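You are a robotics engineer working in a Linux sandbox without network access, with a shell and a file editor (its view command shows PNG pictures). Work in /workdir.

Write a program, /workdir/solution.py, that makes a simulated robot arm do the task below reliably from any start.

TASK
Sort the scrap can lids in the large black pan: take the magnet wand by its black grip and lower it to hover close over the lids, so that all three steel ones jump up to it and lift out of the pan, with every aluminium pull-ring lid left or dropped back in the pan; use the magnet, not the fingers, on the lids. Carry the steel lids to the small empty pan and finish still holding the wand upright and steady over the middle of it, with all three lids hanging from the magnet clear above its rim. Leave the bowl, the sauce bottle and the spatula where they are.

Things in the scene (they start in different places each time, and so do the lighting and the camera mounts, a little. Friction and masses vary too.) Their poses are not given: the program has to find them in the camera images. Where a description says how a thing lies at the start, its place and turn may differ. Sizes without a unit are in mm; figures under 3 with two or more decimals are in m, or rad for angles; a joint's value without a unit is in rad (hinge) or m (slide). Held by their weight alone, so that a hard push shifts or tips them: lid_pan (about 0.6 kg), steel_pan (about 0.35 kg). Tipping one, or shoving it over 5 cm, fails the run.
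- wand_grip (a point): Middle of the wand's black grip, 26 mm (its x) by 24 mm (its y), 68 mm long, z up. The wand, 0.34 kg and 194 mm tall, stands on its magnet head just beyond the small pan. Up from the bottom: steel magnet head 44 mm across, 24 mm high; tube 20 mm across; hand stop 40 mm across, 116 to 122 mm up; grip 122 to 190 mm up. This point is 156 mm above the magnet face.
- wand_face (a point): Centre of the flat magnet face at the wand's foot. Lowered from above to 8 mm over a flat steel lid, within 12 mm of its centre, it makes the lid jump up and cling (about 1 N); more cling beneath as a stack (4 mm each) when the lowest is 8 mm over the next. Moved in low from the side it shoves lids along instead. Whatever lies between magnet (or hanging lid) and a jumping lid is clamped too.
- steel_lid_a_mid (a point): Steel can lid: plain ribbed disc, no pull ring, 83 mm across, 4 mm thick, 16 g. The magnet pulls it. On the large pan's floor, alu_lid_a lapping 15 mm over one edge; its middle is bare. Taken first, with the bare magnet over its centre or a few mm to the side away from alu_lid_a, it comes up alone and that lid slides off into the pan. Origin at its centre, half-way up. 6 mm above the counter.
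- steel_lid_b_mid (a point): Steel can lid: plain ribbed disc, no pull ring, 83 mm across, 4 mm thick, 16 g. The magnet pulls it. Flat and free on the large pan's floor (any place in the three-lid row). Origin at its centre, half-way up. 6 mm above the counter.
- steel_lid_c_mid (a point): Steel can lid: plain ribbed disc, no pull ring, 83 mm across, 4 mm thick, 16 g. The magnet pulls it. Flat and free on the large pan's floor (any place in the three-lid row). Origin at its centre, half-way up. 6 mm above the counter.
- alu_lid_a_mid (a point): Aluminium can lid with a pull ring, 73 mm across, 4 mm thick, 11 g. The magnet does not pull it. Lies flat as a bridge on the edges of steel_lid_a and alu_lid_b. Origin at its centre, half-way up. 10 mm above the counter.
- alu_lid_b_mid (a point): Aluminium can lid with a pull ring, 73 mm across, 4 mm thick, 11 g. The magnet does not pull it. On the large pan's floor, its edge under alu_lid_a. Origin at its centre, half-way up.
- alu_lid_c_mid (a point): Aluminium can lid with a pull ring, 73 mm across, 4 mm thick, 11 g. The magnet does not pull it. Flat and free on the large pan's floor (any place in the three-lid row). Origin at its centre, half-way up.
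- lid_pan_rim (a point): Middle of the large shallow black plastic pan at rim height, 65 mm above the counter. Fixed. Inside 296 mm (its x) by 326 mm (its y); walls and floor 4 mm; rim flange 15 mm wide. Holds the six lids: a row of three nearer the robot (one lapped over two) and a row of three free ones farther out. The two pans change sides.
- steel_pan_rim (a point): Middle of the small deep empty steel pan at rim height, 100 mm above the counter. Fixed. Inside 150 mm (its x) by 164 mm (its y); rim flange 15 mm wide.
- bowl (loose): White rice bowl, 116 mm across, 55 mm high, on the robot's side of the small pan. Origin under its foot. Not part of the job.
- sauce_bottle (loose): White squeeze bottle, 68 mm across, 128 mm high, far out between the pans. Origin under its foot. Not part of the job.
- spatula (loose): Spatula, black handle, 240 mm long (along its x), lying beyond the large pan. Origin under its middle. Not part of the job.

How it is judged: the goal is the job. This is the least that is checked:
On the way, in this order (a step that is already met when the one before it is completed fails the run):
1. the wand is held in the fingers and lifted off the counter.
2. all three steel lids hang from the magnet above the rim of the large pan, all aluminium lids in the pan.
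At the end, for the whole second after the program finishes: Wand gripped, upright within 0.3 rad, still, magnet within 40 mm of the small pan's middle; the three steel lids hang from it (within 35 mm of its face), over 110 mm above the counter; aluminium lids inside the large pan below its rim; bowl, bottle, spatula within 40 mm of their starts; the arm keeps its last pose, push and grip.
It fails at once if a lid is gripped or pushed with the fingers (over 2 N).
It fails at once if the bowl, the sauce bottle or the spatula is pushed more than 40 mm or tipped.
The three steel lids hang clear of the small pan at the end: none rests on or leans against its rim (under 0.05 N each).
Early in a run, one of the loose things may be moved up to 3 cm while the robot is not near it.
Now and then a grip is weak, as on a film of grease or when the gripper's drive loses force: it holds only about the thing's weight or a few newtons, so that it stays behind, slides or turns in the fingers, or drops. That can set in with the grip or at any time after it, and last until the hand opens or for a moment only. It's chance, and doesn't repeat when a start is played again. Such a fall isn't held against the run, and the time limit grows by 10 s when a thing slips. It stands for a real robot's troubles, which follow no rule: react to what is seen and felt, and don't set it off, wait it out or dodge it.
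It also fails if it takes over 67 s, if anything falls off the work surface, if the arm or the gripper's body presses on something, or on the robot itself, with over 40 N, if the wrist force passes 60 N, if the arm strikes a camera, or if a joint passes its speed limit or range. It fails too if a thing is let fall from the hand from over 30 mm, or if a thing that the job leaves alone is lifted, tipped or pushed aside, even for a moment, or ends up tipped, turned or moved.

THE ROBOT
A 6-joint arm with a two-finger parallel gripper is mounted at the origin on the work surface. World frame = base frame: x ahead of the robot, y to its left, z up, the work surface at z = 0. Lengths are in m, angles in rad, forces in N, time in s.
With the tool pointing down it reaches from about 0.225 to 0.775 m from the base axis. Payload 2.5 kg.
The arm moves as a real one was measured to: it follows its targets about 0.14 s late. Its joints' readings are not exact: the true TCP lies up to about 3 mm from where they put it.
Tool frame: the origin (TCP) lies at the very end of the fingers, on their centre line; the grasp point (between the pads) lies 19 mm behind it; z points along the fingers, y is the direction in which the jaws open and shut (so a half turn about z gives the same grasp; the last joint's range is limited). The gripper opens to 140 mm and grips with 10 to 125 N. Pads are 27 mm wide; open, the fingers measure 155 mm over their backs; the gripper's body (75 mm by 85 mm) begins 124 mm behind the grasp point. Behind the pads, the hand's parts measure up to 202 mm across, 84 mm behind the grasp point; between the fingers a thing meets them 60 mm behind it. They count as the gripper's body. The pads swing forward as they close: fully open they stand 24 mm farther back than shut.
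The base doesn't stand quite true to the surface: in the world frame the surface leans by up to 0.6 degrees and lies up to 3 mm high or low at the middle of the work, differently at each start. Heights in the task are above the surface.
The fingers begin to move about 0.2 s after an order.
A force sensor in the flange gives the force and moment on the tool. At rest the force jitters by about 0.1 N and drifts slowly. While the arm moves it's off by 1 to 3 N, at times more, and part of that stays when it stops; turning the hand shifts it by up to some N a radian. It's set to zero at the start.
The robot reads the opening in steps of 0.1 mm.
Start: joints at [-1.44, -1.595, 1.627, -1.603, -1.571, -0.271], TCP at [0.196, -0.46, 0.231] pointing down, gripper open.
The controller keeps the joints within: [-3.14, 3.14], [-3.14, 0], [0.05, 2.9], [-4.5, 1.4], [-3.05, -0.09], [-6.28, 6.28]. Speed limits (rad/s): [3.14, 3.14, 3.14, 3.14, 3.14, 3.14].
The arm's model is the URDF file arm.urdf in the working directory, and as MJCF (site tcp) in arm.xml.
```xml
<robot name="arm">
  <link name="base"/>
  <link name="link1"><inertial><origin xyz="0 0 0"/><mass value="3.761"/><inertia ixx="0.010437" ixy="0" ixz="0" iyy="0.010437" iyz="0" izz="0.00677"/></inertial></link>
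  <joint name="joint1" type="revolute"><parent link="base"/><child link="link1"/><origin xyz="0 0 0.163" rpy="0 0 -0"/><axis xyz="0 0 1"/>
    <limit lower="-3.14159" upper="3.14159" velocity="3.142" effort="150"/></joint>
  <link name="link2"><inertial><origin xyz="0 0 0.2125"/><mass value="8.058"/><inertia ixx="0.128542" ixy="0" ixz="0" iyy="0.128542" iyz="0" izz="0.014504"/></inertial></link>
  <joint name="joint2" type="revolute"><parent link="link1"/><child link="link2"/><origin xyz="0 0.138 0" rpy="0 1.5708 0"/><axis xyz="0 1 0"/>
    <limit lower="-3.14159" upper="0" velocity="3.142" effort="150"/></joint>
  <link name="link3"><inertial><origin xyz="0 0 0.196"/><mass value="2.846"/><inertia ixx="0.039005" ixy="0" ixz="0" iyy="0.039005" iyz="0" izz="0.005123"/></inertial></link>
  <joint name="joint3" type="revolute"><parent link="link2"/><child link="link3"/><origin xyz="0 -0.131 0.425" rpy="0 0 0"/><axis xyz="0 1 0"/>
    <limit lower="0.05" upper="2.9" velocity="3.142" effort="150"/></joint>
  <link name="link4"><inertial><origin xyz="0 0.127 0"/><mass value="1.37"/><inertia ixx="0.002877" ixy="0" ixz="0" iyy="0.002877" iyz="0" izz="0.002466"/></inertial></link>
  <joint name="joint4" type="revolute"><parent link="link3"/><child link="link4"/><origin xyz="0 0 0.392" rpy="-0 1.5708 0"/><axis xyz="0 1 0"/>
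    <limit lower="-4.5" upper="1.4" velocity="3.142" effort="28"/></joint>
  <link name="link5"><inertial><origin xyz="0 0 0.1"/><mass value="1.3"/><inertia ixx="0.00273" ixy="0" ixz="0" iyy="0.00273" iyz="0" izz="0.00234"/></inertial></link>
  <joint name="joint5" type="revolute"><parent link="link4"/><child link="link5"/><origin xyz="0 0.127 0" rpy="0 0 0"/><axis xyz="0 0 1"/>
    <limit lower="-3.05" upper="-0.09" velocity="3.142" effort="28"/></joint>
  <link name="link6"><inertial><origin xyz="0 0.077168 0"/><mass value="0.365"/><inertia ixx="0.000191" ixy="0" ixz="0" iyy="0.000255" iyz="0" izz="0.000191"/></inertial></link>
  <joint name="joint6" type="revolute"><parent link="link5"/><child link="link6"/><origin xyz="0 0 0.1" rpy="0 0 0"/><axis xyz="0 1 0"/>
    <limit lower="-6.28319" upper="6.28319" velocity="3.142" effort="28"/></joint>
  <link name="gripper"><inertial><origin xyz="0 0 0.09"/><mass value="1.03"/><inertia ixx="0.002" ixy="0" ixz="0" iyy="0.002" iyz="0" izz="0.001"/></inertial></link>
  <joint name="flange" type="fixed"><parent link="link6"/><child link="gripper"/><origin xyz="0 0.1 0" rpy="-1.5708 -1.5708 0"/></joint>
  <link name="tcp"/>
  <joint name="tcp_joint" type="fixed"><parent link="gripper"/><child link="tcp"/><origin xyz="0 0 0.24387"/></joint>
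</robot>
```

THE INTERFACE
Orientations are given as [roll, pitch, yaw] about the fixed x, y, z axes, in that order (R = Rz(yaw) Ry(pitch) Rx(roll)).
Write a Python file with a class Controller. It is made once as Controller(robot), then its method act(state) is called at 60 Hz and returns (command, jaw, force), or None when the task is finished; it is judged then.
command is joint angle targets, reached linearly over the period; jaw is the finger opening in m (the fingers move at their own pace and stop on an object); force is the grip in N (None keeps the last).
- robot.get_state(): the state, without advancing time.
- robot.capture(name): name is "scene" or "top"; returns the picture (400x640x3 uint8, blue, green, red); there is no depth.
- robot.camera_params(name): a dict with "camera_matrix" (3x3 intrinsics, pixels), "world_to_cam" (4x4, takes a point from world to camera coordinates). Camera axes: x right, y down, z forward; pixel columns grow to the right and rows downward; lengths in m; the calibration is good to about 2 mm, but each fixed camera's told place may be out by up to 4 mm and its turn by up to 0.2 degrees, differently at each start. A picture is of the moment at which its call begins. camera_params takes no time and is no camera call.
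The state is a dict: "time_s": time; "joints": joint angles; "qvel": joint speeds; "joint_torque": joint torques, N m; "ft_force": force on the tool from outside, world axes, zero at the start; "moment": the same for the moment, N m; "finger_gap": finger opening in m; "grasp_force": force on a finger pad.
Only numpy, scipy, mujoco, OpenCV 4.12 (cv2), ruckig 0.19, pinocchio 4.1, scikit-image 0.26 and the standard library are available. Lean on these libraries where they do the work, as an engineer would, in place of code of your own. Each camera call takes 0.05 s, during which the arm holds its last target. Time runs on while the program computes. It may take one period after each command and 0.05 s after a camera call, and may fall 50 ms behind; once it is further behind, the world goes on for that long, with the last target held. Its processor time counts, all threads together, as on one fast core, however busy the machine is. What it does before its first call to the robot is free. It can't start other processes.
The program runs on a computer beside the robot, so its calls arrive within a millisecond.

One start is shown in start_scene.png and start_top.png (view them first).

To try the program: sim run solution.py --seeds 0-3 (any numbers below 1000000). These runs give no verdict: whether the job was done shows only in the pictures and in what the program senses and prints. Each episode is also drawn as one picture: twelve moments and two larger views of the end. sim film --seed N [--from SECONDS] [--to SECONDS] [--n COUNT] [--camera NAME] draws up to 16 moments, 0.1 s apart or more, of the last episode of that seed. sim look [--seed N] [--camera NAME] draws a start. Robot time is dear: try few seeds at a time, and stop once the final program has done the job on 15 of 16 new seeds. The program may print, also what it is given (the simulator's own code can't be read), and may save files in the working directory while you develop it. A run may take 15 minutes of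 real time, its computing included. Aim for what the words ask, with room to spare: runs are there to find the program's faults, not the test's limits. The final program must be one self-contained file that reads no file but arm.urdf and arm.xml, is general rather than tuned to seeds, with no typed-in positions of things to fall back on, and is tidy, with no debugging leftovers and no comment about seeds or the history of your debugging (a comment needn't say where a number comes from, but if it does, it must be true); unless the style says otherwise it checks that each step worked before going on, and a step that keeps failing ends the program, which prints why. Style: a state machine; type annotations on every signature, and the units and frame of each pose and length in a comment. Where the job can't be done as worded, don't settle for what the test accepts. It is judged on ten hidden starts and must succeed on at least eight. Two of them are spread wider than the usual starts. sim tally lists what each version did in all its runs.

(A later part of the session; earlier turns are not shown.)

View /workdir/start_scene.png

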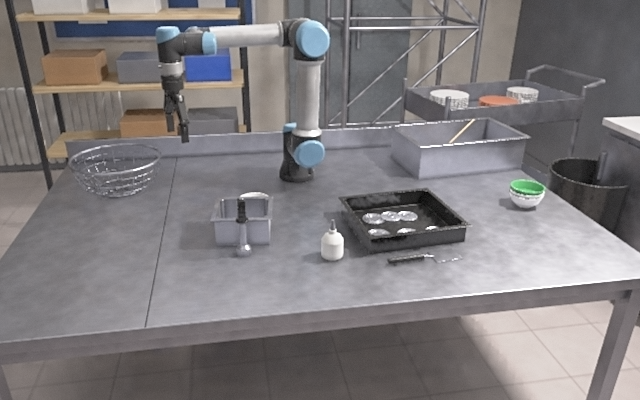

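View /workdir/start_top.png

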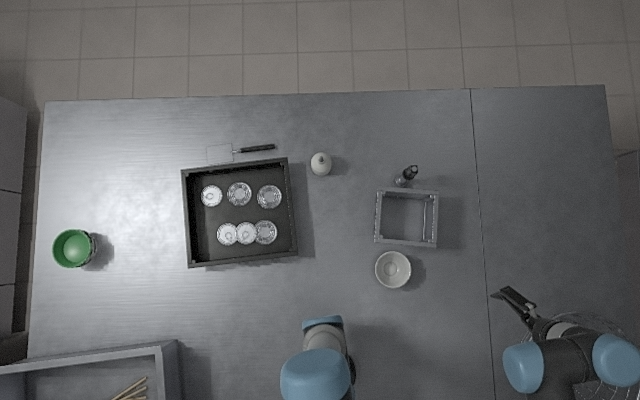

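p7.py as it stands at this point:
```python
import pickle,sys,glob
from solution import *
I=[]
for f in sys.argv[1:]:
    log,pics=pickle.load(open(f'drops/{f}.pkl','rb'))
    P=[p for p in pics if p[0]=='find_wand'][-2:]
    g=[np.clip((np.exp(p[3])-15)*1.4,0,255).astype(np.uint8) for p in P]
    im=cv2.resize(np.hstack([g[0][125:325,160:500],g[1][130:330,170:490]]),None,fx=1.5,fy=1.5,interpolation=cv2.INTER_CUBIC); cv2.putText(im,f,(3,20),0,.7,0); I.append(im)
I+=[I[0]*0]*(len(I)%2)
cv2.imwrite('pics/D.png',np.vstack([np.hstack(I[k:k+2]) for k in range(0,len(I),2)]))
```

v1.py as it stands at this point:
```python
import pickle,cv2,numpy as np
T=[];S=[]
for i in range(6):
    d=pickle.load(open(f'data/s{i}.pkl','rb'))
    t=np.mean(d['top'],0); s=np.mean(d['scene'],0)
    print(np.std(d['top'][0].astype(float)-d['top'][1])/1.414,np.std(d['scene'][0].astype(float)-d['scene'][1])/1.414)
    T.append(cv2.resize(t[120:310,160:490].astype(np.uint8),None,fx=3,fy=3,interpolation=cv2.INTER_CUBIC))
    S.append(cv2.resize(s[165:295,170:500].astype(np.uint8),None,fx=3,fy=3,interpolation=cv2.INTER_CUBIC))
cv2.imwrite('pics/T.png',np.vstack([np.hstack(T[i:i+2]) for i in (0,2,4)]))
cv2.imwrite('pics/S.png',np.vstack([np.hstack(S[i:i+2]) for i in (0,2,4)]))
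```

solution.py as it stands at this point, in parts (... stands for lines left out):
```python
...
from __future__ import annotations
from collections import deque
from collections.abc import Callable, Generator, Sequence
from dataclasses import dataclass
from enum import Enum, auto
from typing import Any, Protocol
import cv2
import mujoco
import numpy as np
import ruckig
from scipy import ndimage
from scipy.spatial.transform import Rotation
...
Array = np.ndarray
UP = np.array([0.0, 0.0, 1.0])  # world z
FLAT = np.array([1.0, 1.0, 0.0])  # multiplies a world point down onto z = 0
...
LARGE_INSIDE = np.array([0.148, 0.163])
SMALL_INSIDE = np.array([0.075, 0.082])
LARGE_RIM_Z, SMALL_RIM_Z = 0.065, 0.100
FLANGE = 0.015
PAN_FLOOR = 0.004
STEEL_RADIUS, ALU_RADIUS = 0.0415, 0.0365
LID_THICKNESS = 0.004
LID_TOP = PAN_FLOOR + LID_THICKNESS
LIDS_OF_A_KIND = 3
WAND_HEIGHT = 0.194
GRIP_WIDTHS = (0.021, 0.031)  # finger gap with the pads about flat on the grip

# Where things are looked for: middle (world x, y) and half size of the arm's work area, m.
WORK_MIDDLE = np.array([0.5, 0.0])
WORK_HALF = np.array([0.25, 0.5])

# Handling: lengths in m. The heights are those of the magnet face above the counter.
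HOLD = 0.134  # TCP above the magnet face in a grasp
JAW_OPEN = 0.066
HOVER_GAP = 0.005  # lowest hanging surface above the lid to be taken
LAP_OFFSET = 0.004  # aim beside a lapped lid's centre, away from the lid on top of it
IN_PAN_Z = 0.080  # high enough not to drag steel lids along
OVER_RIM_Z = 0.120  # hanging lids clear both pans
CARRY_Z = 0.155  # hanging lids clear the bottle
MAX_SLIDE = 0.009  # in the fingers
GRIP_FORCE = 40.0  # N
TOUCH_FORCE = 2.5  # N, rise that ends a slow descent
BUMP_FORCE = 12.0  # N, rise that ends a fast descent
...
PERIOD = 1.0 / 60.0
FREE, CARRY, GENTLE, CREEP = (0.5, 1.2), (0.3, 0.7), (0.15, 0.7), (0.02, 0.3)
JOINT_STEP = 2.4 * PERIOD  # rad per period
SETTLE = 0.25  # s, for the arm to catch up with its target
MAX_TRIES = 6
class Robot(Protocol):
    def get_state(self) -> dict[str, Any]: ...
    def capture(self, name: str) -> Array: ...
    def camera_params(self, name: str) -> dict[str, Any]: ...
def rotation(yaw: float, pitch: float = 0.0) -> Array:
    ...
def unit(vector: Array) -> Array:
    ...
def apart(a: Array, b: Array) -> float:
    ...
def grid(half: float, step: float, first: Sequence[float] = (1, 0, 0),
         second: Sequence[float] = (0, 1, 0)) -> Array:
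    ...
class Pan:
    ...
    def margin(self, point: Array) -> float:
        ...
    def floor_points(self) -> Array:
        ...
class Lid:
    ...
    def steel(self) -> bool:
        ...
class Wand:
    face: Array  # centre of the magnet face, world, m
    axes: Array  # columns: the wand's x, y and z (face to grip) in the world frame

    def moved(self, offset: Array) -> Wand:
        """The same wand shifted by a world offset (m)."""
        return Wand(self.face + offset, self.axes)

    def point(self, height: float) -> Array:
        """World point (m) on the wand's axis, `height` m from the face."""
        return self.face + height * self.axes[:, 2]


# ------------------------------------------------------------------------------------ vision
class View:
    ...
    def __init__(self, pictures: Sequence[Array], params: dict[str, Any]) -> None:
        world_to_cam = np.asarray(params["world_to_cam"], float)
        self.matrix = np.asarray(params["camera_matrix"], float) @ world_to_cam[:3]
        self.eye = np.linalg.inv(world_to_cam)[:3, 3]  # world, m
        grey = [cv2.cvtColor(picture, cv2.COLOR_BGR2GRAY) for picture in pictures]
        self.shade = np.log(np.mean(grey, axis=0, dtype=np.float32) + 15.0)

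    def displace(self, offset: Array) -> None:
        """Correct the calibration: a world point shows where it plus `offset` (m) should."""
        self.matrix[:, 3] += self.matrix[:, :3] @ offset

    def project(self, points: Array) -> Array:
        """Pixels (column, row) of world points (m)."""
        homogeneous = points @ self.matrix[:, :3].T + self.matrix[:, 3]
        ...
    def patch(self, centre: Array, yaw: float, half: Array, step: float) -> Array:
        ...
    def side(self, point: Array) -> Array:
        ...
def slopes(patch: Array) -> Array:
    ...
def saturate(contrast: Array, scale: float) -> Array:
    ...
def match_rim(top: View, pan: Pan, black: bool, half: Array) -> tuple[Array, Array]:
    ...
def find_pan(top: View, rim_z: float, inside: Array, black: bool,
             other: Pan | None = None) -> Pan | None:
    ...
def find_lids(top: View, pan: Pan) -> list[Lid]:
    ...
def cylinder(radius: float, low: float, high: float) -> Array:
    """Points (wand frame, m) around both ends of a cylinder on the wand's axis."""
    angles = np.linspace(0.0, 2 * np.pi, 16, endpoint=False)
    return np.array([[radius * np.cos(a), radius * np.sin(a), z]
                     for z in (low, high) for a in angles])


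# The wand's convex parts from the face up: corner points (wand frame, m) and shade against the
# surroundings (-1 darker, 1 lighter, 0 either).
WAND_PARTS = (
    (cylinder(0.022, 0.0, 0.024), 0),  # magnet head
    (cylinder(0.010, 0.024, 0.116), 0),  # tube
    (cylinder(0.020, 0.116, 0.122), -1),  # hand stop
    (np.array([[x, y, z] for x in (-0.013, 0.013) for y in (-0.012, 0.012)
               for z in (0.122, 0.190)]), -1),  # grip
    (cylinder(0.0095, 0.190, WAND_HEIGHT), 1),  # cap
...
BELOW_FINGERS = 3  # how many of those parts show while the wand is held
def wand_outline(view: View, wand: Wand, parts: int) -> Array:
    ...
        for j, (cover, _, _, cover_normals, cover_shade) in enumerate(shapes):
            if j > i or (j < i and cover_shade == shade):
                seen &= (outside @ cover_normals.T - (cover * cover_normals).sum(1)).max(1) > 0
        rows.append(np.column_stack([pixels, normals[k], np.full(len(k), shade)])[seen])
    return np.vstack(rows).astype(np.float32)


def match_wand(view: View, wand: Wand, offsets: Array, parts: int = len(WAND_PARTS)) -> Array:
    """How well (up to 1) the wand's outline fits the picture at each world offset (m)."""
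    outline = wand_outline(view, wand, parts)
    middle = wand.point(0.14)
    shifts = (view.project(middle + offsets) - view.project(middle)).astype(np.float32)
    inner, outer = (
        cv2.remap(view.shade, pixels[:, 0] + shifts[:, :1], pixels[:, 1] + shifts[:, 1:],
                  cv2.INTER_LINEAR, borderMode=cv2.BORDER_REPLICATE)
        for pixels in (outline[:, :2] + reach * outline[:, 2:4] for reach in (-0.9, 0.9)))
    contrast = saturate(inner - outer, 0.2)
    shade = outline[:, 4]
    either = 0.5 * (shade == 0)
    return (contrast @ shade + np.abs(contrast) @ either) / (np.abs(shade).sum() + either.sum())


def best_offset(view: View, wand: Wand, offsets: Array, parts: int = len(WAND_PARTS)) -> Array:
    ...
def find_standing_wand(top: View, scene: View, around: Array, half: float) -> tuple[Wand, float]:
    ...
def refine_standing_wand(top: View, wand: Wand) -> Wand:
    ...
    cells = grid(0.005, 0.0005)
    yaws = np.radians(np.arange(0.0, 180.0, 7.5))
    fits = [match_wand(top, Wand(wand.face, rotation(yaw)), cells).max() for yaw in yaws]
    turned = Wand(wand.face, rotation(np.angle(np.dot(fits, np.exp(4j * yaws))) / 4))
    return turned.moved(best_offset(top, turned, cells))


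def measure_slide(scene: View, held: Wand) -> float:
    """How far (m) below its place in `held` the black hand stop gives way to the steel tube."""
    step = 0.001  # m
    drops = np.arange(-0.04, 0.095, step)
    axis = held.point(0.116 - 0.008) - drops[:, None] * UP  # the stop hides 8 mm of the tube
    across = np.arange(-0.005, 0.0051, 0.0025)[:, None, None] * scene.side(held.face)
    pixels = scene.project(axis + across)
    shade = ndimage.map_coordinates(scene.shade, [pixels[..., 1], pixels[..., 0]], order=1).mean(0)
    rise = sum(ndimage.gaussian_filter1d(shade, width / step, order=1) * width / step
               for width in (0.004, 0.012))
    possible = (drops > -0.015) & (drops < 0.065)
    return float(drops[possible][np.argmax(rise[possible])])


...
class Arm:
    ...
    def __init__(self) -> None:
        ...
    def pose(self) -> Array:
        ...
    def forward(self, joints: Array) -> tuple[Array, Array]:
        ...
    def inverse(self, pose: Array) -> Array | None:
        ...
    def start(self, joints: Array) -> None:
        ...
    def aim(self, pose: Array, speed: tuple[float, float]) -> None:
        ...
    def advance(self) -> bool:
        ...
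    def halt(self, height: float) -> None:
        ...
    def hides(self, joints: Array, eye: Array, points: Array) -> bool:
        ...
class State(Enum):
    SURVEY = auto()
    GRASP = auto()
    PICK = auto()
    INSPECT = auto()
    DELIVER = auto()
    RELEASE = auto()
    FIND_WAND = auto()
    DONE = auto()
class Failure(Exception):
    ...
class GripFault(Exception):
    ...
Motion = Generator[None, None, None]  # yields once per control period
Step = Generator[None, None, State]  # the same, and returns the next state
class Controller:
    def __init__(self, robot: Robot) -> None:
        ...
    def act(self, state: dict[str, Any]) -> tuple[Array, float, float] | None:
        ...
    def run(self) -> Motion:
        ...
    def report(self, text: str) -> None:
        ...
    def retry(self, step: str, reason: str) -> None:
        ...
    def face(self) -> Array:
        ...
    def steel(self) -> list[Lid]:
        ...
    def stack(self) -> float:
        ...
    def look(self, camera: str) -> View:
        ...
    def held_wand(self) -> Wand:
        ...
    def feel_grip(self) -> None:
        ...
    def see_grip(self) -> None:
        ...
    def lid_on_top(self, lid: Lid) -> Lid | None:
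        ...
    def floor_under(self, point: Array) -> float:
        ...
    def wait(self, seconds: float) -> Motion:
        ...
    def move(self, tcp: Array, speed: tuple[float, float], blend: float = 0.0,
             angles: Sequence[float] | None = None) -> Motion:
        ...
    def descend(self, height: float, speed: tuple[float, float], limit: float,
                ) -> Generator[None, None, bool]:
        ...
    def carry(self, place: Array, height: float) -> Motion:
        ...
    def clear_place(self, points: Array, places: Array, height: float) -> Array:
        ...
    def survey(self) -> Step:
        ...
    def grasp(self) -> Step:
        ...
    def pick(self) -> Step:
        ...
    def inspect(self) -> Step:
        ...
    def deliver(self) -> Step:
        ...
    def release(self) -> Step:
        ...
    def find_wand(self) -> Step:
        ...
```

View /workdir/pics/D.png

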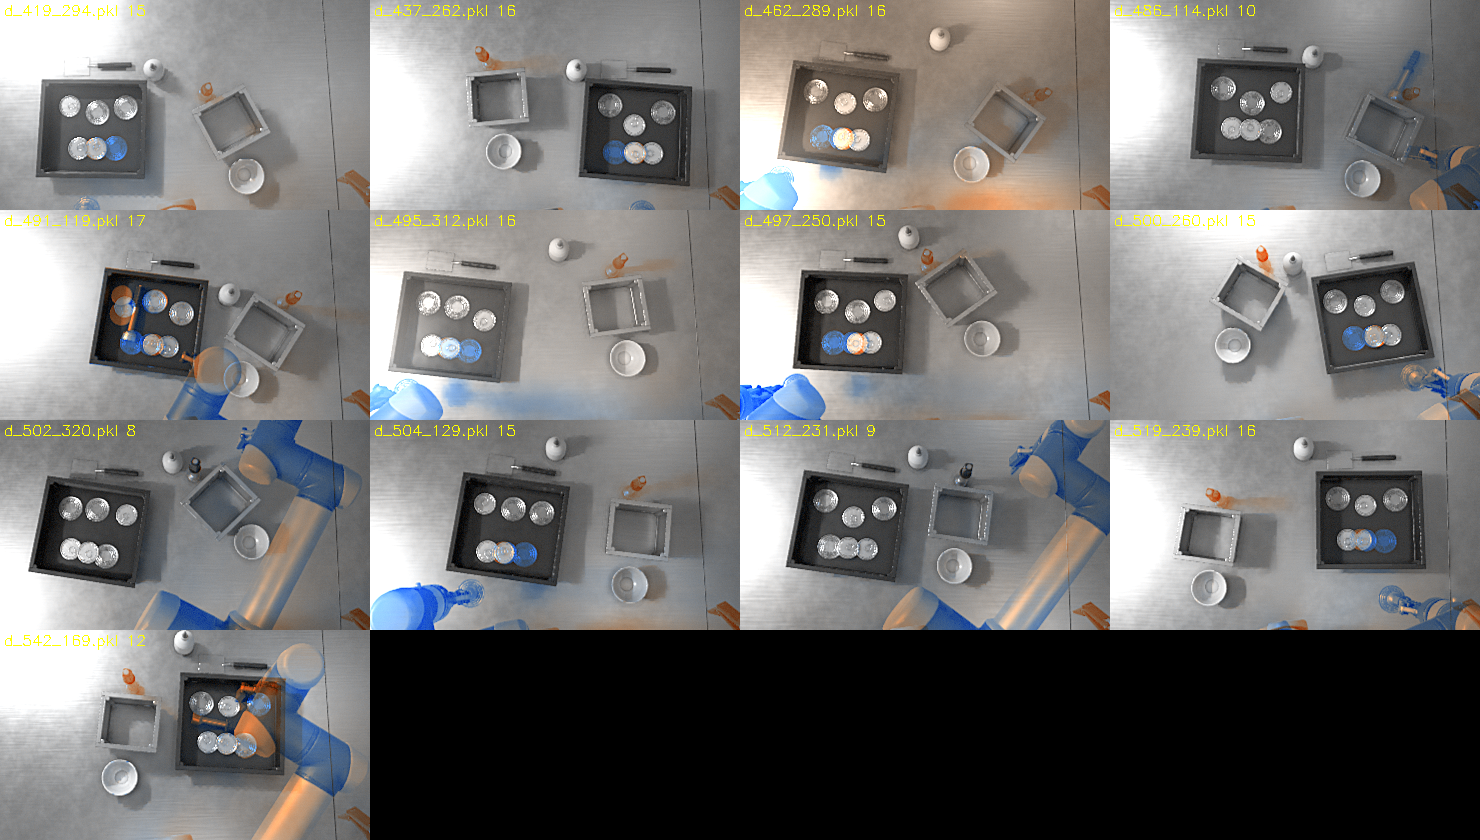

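```bash
cd /workdir; python - <<'E'
s=open('solution.py').read()
a=s.index('def match_wand('); b=s.index('def measure_slide(')
s=s[:a]+'''def match_wand(view: View, wand: Wand, offsets: Array, parts: int = len(WAND_PARTS),
               coarse: bool = False) -> Array:
    """How well (up to 1) the wand fits the picture at each world offset (m).

    The fit rewards contrast across the outline, and black parts darker than the steel ones.
    """
    outline = wand_outline(view, wand, parts)[::3 if coarse else 1]
    reach = 1.6 if coarse else 0.9  # pixels
    middle = wand.point(0.14)
    shifts = (view.project(middle + offsets) - view.project(middle)).astype(np.float32)
    inner, outer = (
        cv2.remap(view.shade, pixels[:, 0] + shifts[:, :1], pixels[:, 1] + shifts[:, 1:],
                  cv2.INTER_LINEAR, borderMode=cv2.BORDER_REPLICATE)
        for pixels in (outline[:, :2] + sign * reach * outline[:, 2:4] for sign in (-1, 1)))
    contrast = saturate(inner - outer, 0.2)
    weight = outline[:, 4]
    black, either = weight < 0, np.float32(0.6) * (weight == 0)
    edges = (contrast @ weight + np.abs(contrast) @ either) / (np.abs(weight).sum() + either.sum())
    steel = either + np.maximum(weight, 0)
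    tones = inner @ (steel / steel.sum() - black / np.float32(black.sum()))
    return 0.8 * edges + 0.2 * saturate(tones, 0.3)


def best_offset(view: View, wand: Wand, offsets: Array, parts: int = len(WAND_PARTS)) -> Array:
    """The world offset (m), among `offsets`, at which the wand fits the picture best."""
    return offsets[np.argmax(match_wand(view, wand, offsets, parts))]


def find_standing_wand(top: View, scene: View, around: Array, half: float) -> tuple[Wand, float]:
    """Best upright wand within `half` m of a world point (m) at its face's height, and its fit."""
    cells = grid(0.03, 0.002)
    best, best_fit = Wand(around, np.eye(3)), -np.inf
    for tile in around + grid(half, 0.06):
        wand = Wand(tile, np.eye(3))
        from_side = ndimage.maximum_filter(match_wand(scene, wand, cells).reshape(31, 31), 7)
        fits = (match_wand(top, wand, cells) + from_side.ravel()) / 2
        if fits.max() > best_fit:
            best, best_fit = wand.moved(cells[np.argmax(fits)]), float(fits.max())
    # The turn, to a quarter turn, and the exact place come from the top view.
    cells = grid(0.003, 0.0005)
    yaws = np.radians(np.arange(0.0, 180.0, 7.5))
    fits = [match_wand(top, Wand(best.face, rotation(yaw)), cells).max() for yaw in yaws]
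    best = Wand(best.face, rotation(np.angle(np.dot(fits, np.exp(4j * yaws))) / 4))
    return best.moved(best_offset(top, best, cells)), best_fit


def polish_wand(views: Sequence[View], wand: Wand) -> tuple[Wand, float]:
    """Climb to the best-fitting pose nearby with the magnet head resting low; and its fit."""
    best_fit = -np.inf
    for turn, shift in [(0.12, 0.003)] * 3 + [(0.05, 0.0015)] * 2:  # rad, m
        offsets = np.concatenate([grid(2 * shift, shift) + k * shift * UP for k in range(-3, 4)])
        middle, axes = wand.point(0.1), wand.axes
        for about in ((0, 0, 0), (1, 0, 0), (-1, 0, 0), (0, 1, 0), (0, -1, 0)):
            turned = axes @ Rotation.from_rotvec(turn * np.array(about)).as_matrix()
            trial = Wand(middle - 0.1 * turned[:, 2], turned)
            lowest = trial.face[2] - HEAD_RADIUS * np.sin(trial.tilt) + offsets[:, 2]
            fits = np.mean([match_wand(view, trial, offsets) for view in views], axis=0)
            fits -= 4.0 * np.abs(lowest - np.clip(lowest, 0.0, 0.025))
            fits -= 4.0 * np.maximum(0.008 - trial.point(0.19)[2] - offsets[:, 2], 0.0)
            if fits.max() > best_fit:
                wand, best_fit = trial.moved(offsets[np.argmax(fits)]), float(fits.max())
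    return wand, best_fit


def find_fallen_wand(top: View, scene: View, around: Array) -> tuple[Wand, float]:
    """Best wand, standing, leaning or lying, near a world point (m) on the counter; its fit."""
    cells = grid(0.2, 0.005)
    guesses = []
    for tilt in np.radians([0.0, 12.0, 24.0, 38.0, 54.0, 72.0, 90.0]):
        for yaw in np.linspace(0.0, 2 * np.pi, 1 + round(44 * np.sin(tilt)), endpoint=False):
            height = LID_TOP + HEAD_RADIUS * np.sin(tilt)
            wand = Wand(around + height * UP, rotation(yaw, tilt))
            fits = match_wand(top, wand, cells, coarse=True)
            guesses.append((fits.max(), wand, cells[np.argmax(fits)]))
    starts: list[Wand] = []
    for _, wand, offset in sorted(guesses, key=lambda guess: -guess[0]):
        # Shifted under the camera, a wand looks the same if it turns with the line of sight.
        middle = wand.point(0.14)
        turn = np.cross(unit(top.eye - middle), unit(top.eye - middle - offset))
        axes = Rotation.from_rotvec(turn).as_matrix() @ wand.axes
        height = LID_TOP + HEAD_RADIUS * np.hypot(*axes[:2, 2]) + 0.14 * max(axes[2, 2], 0.0)
        sight = top.eye - middle - offset
        middle = middle + offset + sight * (height - middle[2]) / sight[2]
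        start = Wand(middle - 0.14 * axes[:, 2], axes)
        if all(apart(start.face, other.face) + apart(middle, other.point(0.14)) > 0.03
               for other in starts):
            starts.append(start)
        if len(starts) == 12:
            break
    return max((polish_wand((top, scene), start) for start in starts), key=lambda found: found[1])


'''+s[b:]
s=s.replace('''    def point(self, height''','''    @property
    def tilt(self) -> float:
        """Angle (rad) from upright."""
        return float(np.arccos(np.clip(self.axes[2, 2], -1.0, 1.0)))

    def point(self, height''')
s=s.replace("WAND_HEIGHT = 0.194","WAND_HEIGHT = 0.194\nHEAD_RADIUS = 0.022").replace("cylinder(0.022,","cylinder(HEAD_RADIUS,")
s=s.replace("WAND_HEIGHT), 1),  # cap","WAND_HEIGHT), 2),  # cap").replace("(-1 darker, 1 lighter, 0 either)","(negative darker, positive lighter, 0 either; its size is the edge's weight)")
open('solution.py','w').write(s)
E
cat > t8.py <<'E'
import pickle,sys,time,glob
src=open('solution.py').read().replace("    return max((polish_wand((top, scene), start) for start in starts), key=lambda found: found[1])","    global ALL; ALL=[polish_wand((top, scene), start) for start in starts]\n    return max(ALL,key=lambda f:f[1])"); exec(src)
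np.set_printoptions(precision=0,suppress=True)
def mk(p):
    v=View.__new__(View); v.shade,v.matrix,v.eye=p[3:6]; return v
arm=Arm(); I=[]
for f in sys.argv[1:]:
    log,pics=pickle.load(open(f'drops/{f}.pkl','rb'))
    P=[p for p in pics if p[0] in('find_wand','search')][:2]; top,sc=mk(P[0]),mk(P[1])
    last=[l for l in log if l[1]['time_s']<P[0][1] and l[1]['grasp_force']>5][-1][2]*FLAT
    t=time.time(); w,fit=find_fallen_wand(top,sc,last); t=time.time()-t
    ws,fs=find_standing_wand(top,sc,last+.012*UP,.0)
    print(f,last*1e3,w.face*1e3,'tilt',round(np.degrees(w.tilt)),round(fit,2),round(t,1),'|',' '.join('%.2f%s'%(b,'*' if apart(a.point(.156),w.point(.156))<.015 else '') for a,b in ALL),'| standing',ws.face*1e3,round(fs,2))
    col=[]
    for v in (top,sc):
        c=v.project(w.point(.1)).astype(int); im=cv2.resize(np.clip((np.exp(v.shade)-15)*1.5,0,255).astype(np.uint8)[c[1]-48:c[1]+48,c[0]-48:c[0]+48],None,fx=5,fy=5,interpolation=cv2.INTER_CUBIC); im=cv2.cvtColor(im,cv2.COLOR_GRAY2BGR)
        for e in wand_outline(v,w,5)[::2]: cv2.circle(im,tuple(((e[:2]-c+48.5)*5).astype(int).tolist()),1,[(0,255,0),0,(255,0,0),(0,0,255)][int(e[4])],-1)
        col.append(im)
    I.append(np.hstack(col))
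I+=[I[0]*0]*(len(I)%2)
cv2.imwrite('pics/D.png',np.vstack([np.hstack(I[k:k+2]) for k in range(0,len(I),2)]))
E
python t8.py 5 11 25 29 36 1 3 28
python - <<'E'
import pickle,time
from solution import *
np.set_printoptions(precision=1,suppress=True)
for i in (0,1,2,3,4,5,11,17,21,22,25,28,29,36):
    d=pickle.load(open(f'data/s{i}.pkl','rb'))
    top=View(d['top'][:2],d['top_p']); sc=View(d['scene'][:2],d['scene_p'])
    L=find_pan(top,LARGE_RIM_Z,LARGE_INSIDE,True); S=find_pan(top,SMALL_RIM_Z,SMALL_INSIDE,False,L); t=time.time()
    w,fit=find_standing_wand(top,sc,S.centre*FLAT,.18)
    print(i,w.face*1e3,round(fit,2),round(np.degrees(np.arctan2(w.axes[1,0],w.axes[0,0]))),round(time.time()-t,2), round(find_standing_wand(top,sc,L.centre*FLAT,.12)[1],2))
E
```

View /workdir/pics/D.png

```text
5 [591.  23.   0.] [618. -91.  37.] tilt 84 0.4 1.2 | 0.36 0.36 0.38 0.36 0.36* 0.36 0.28 0.33 0.37 0.26 0.40* 0.40 | standing [601.  26.  12.] 0.07
11 [398. 188.   0.] [434. 197.  31.] tilt 86 0.46 1.2 | 0.29 0.46* 0.33 0.40 0.31 0.37* 0.29 0.43 0.36 0.32 0.36 0.35 | standing [431. 155.  12.] 0.09
25 [490. 208.   0.] [477. 188.  22.] tilt 2 0.48 1.2 | 0.48* 0.41* 0.33 0.41* 0.23 0.34 0.24 0.22 0.28 0.27 0.34 0.31 | standing [478. 185.  12.] 0.46
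29 [573. -35.   0.] [556. -88.  17.] tilt 7 0.41 1.2 | 0.21 0.41* 0.36* 0.41* 0.39* 0.29 0.35 0.38* 0.31* 0.34 0.29 0.33 | standing [563. -34.  12.] 0.24
36 [ 528. -381.    0.] [ 519. -379.   36.] tilt 76 0.33 1.2 | 0.26 0.24 0.25 0.26 0.33* 0.24 0.24 0.30* 0.27 0.27 0.23 0.21 | standing [ 537. -376.   12.] 0.17
1 [ 408. -356.    0.] [ 483. -376.   33.] tilt 66 0.39 1.2 | 0.34 0.35 0.23* 0.38 0.31* 0.31* 0.38 0.25 0.39* 0.33 0.36 0.32 | standing [ 377. -379.   12.] 0.17
3 [ 596. -334.    0.] [ 685. -363.   37.] tilt 28 0.36 1.2 | 0.34 0.34 0.36* 0.32 0.31 0.28 0.35 0.28 0.34 0.24 0.32 0.24 | standing [ 598. -337.   12.] 0.36
28 [704. -25.   0.] [704. -23.   4.] tilt 0 0.52 1.2 | 0.52* 0.48* 0.35 0.29 0.43* 0.44* 0.31 0.19 0.25 0.29 0.31 0.31 | standing [702. -23.  12.] 0.44
0 [ 632.4 -275.4    0. ] 0.41 9 0.21 0.29
1 [698.   92.2   0. ] 0.54 -42 0.19 0.27
2 [ 679.5 -148.5    0. ] 0.46 -7 0.19 0.32
3 [573.6 264.2   0. ] 0.48 -16 0.19 0.29
4 [669.6 236.3   0. ] 0.44 -5 0.2 0.27
5 [680.8 157.5   0. ] 0.5 -14 0.23 0.3
11 [ 553.8 -334.1    0. ] 0.54 -26 0.2 0.3
17 [ 533.1 -348.5    0. ] 0.39 -40 0.2 0.28
21 [ 683.7 -227.3    0. ] 0.49 39 0.21 0.28
22 [605.5 384.7   0. ] 0.52 40 0.22 0.26
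25 [530.6 -81.2   0. ] 0.52 18 0.21 0.24
28 [704.2 -25.2   0. ] 0.51 -17 0.2 0.27
29 [684.2  -0.4   0. ] 0.48 -26 0.2 0.27
36 [ 538.8 -388.6    0. ] 0.46 -21 0.22 0.26
```

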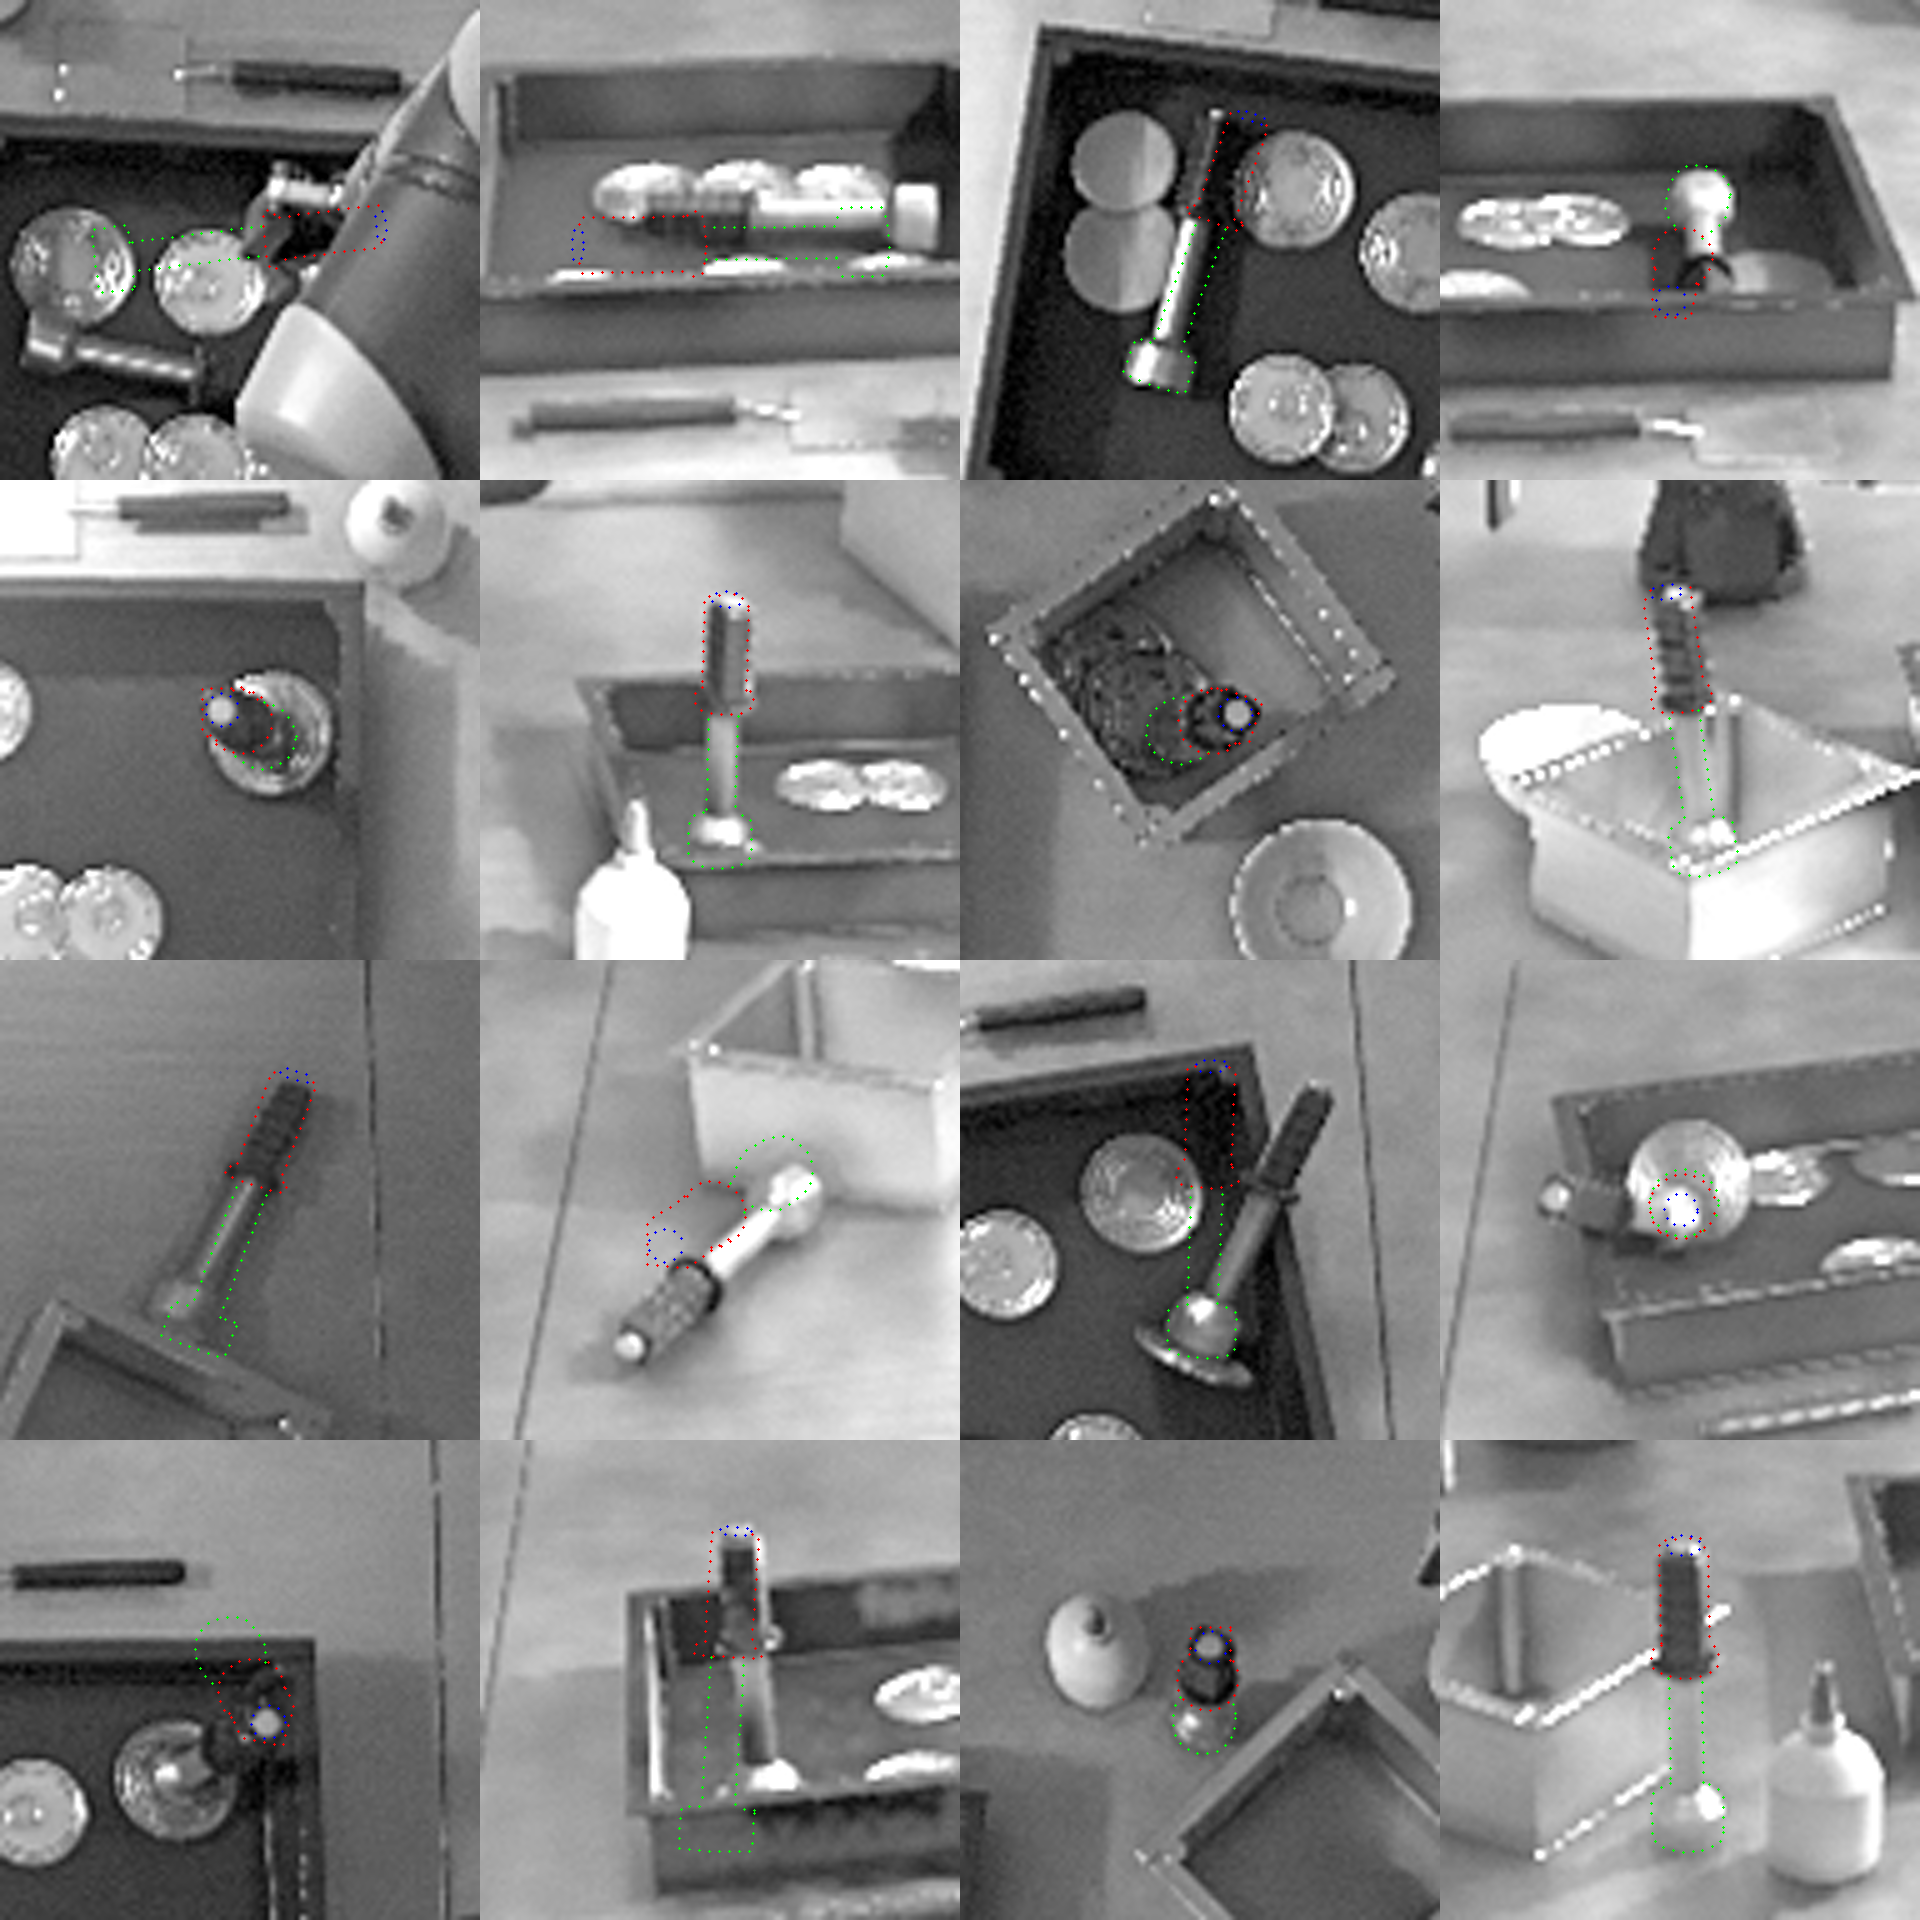

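```bash
cd /workdir; python - <<'E'
s=open('solution.py').read()
s=s.replace('''dtype=np.float32) + 15.0)
''','''dtype=np.float32) + 15.0)
        self.change: Array | None = None  # 0 to 1 per pixel, once compared with an earlier view

    def compare(self, earlier: View) -> None:
        """Mark the pixels that differ from an earlier view by the same camera."""
        difference = self.shade - earlier.shade
        difference = cv2.GaussianBlur(difference - np.median(difference), (0, 0), 0.7)
        self.change = cv2.GaussianBlur(1.0 - np.exp(-(difference / 0.1) ** 2), (0, 0), 0.7)
''')
a=s.index('def match_wand('); b=s.index('def best_offset(')
s=s[:a]+'''def match_wand(view: View, wand: Wand, offsets: Array, parts: int = len(WAND_PARTS),
               coarse: bool = False) -> Array:
    """How well (up to 1) the wand fits the picture at each world offset (m).

    The fit rewards contrast across the outline, black parts darker than the steel ones and, in
    a view compared with an earlier one, a change within the outline.
    """
    outline = wand_outline(view, wand, parts)[::3 if coarse else 1]
    reach = 1.6 if coarse else 0.9  # pixels
    middle = wand.point(0.14)
    shifts = (view.project(middle + offsets) - view.project(middle)).astype(np.float32)

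    def read(image: Array, outward: float) -> Array:
        pixels = outline[:, :2] + outward * outline[:, 2:4]
        return cv2.remap(image, pixels[:, 0] + shifts[:, :1], pixels[:, 1] + shifts[:, 1:],
                         cv2.INTER_LINEAR, borderMode=cv2.BORDER_REPLICATE)

    inner = read(view.shade, -reach)
    contrast = saturate(inner - read(view.shade, reach), 0.2)
    weight = outline[:, 4]
    black, either = weight < 0, np.float32(0.6) * (weight == 0)
    edges = (contrast @ weight + np.abs(contrast) @ either) / (np.abs(weight).sum() + either.sum())
    steel = either + np.maximum(weight, 0)
    tones = inner @ (steel / steel.sum() - black / np.float32(black.sum()))
    fits = 0.8 * edges + 0.2 * saturate(tones, 0.3)
    return fits if view.change is None else fits * read(view.change, -1.6).mean(axis=1)


'''+s[b:]
a=s.index('def find_fallen_wand('); b=s.index('def measure_slide(')
s=s[:a]+'''def find_fallen_wand(top: View, scene: View, around: Array) -> tuple[Wand, float]:
    """Best wand, standing, leaning or lying, near a world point (m) on the counter; its fit."""
    cells = grid(0.2, 0.005)
    nearby = np.concatenate([grid(0.004, 0.004) + k * 0.005 * UP for k in (-1, 0, 1, 2)])
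    guesses = []
    for tilt in np.radians([0.0, 12.0, 24.0, 38.0, 54.0, 66.0, 78.0, 90.0, 99.0]):
        for yaw in np.linspace(0.0, 2 * np.pi, 1 + round(56 * np.sin(tilt)), endpoint=False):
            height = max(HEAD_RADIUS * np.sin(tilt) + 0.14 * np.cos(tilt), 0.015) + LID_TOP
            middle, axes = around + height * UP, rotation(yaw, tilt)
            fits = match_wand(top, Wand(middle - 0.14 * axes[:, 2], axes), cells, coarse=True)
            # Shifted under the camera, a wand looks the same if it turns with the line of sight.
            found = middle + cells[np.argmax(fits)]
            turn = np.cross(unit(top.eye - middle), unit(top.eye - found))
            axes = Rotation.from_rotvec(turn).as_matrix() @ axes
            wand = Wand(found - 0.14 * axes[:, 2], axes)
            guesses.append((fits.max() + match_wand(scene, wand, nearby, coarse=True).max(), wand))
    guesses.sort(key=lambda guess: -guess[0])
    return max((polish_wand((top, scene), wand) for _, wand in guesses[:10]),
               key=lambda found: found[1])


'''+s[b:]
open('solution.py','w').write(s)
s=open('t8.py').read()
s=s.replace('''.replace("    return max((polish_wand((top, scene), start) for start in starts), key=lambda found: found[1])","    global ALL; ALL=[polish_wand((top, scene), start) for start in starts]''','''.replace("    return max((polish_wand((top, scene), wand) for _, wand in guesses[:10]),\\n               key=lambda found: found[1])","    global ALL; ALL=[polish_wand((top, scene), w) for _,w in guesses[:10]]''')
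s=s.replace("v.eye=p[3:6];","v.eye=p[3:6]; v.change=None;").replace("    t=time.time(); w,fit","    ws,fs=find_standing_wand(top,sc,last+.012*UP,.0)\n    top.compare(mk(pics[0])); sc.compare(mk(pics[1]))\n    t=time.time(); w,fit").replace("t=time.time()-t\n    ws,fs=find_standing_wand(top,sc,last+.012*UP,.0)\n","t=time.time()-t\n")
open('t8.py','w').write(s)
E
sed -i 's/v.eye=p\[3:6\]; return/v.eye=p[3:6]; v.change=None; return/' t6.py t7.py p6.py; python t8.py 5 11 25 29 36 1 3
```

View /workdir/pics/D.png

```text
5 [591.  23.   0.] [575. -56.  29.] tilt 96 0.34 2.6 | 0.30 0.25 0.25 0.30 0.24 0.26 0.29 0.29 0.22 0.34* | standing [601.  26.  12.] 0.07
11 [398. 188.   0.] [436. 193.  24.] tilt 77 0.42 2.8 | 0.41* 0.42* 0.31 0.41* 0.30 0.34* 0.33 0.28 0.42* 0.30 | standing [431. 155.  12.] 0.09
25 [490. 208.   0.] [477. 188.  22.] tilt 2 0.4 2.8 | 0.40* 0.38* 0.40* 0.30* 0.25 0.25 0.28* 0.24 0.26 0.38* | standing [478. 185.  12.] 0.46
29 [573. -35.   0.] [559. -99.  17.] tilt 6 0.37 2.8 | 0.37* 0.36* 0.30* 0.33* 0.28* 0.25 0.30* 0.35* 0.30* 0.32* | standing [563. -34.  12.] 0.24
36 [ 528. -381.    0.] [ 536. -374.   25.] tilt 91 0.36 2.8 | 0.36* 0.36* 0.36* 0.36* 0.36* 0.36* 0.36* 0.35* 0.35* 0.36* | standing [ 537. -376.   12.] 0.17
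1 [ 408. -356.    0.] [ 648. -451.   45.] tilt 91 0.28 2.6 | 0.28* 0.27 0.28* 0.28* 0.24 0.24 0.28* 0.25 0.23 0.27 | standing [ 377. -379.   12.] 0.17
3 [ 596. -334.    0.] [ 580. -345.   17.] tilt 6 0.31 2.6 | 0.31* 0.25* 0.22* 0.24* 0.21 0.23 0.21 0.24 0.21* 0.17 | standing [ 598. -337.   12.] 0.36
```

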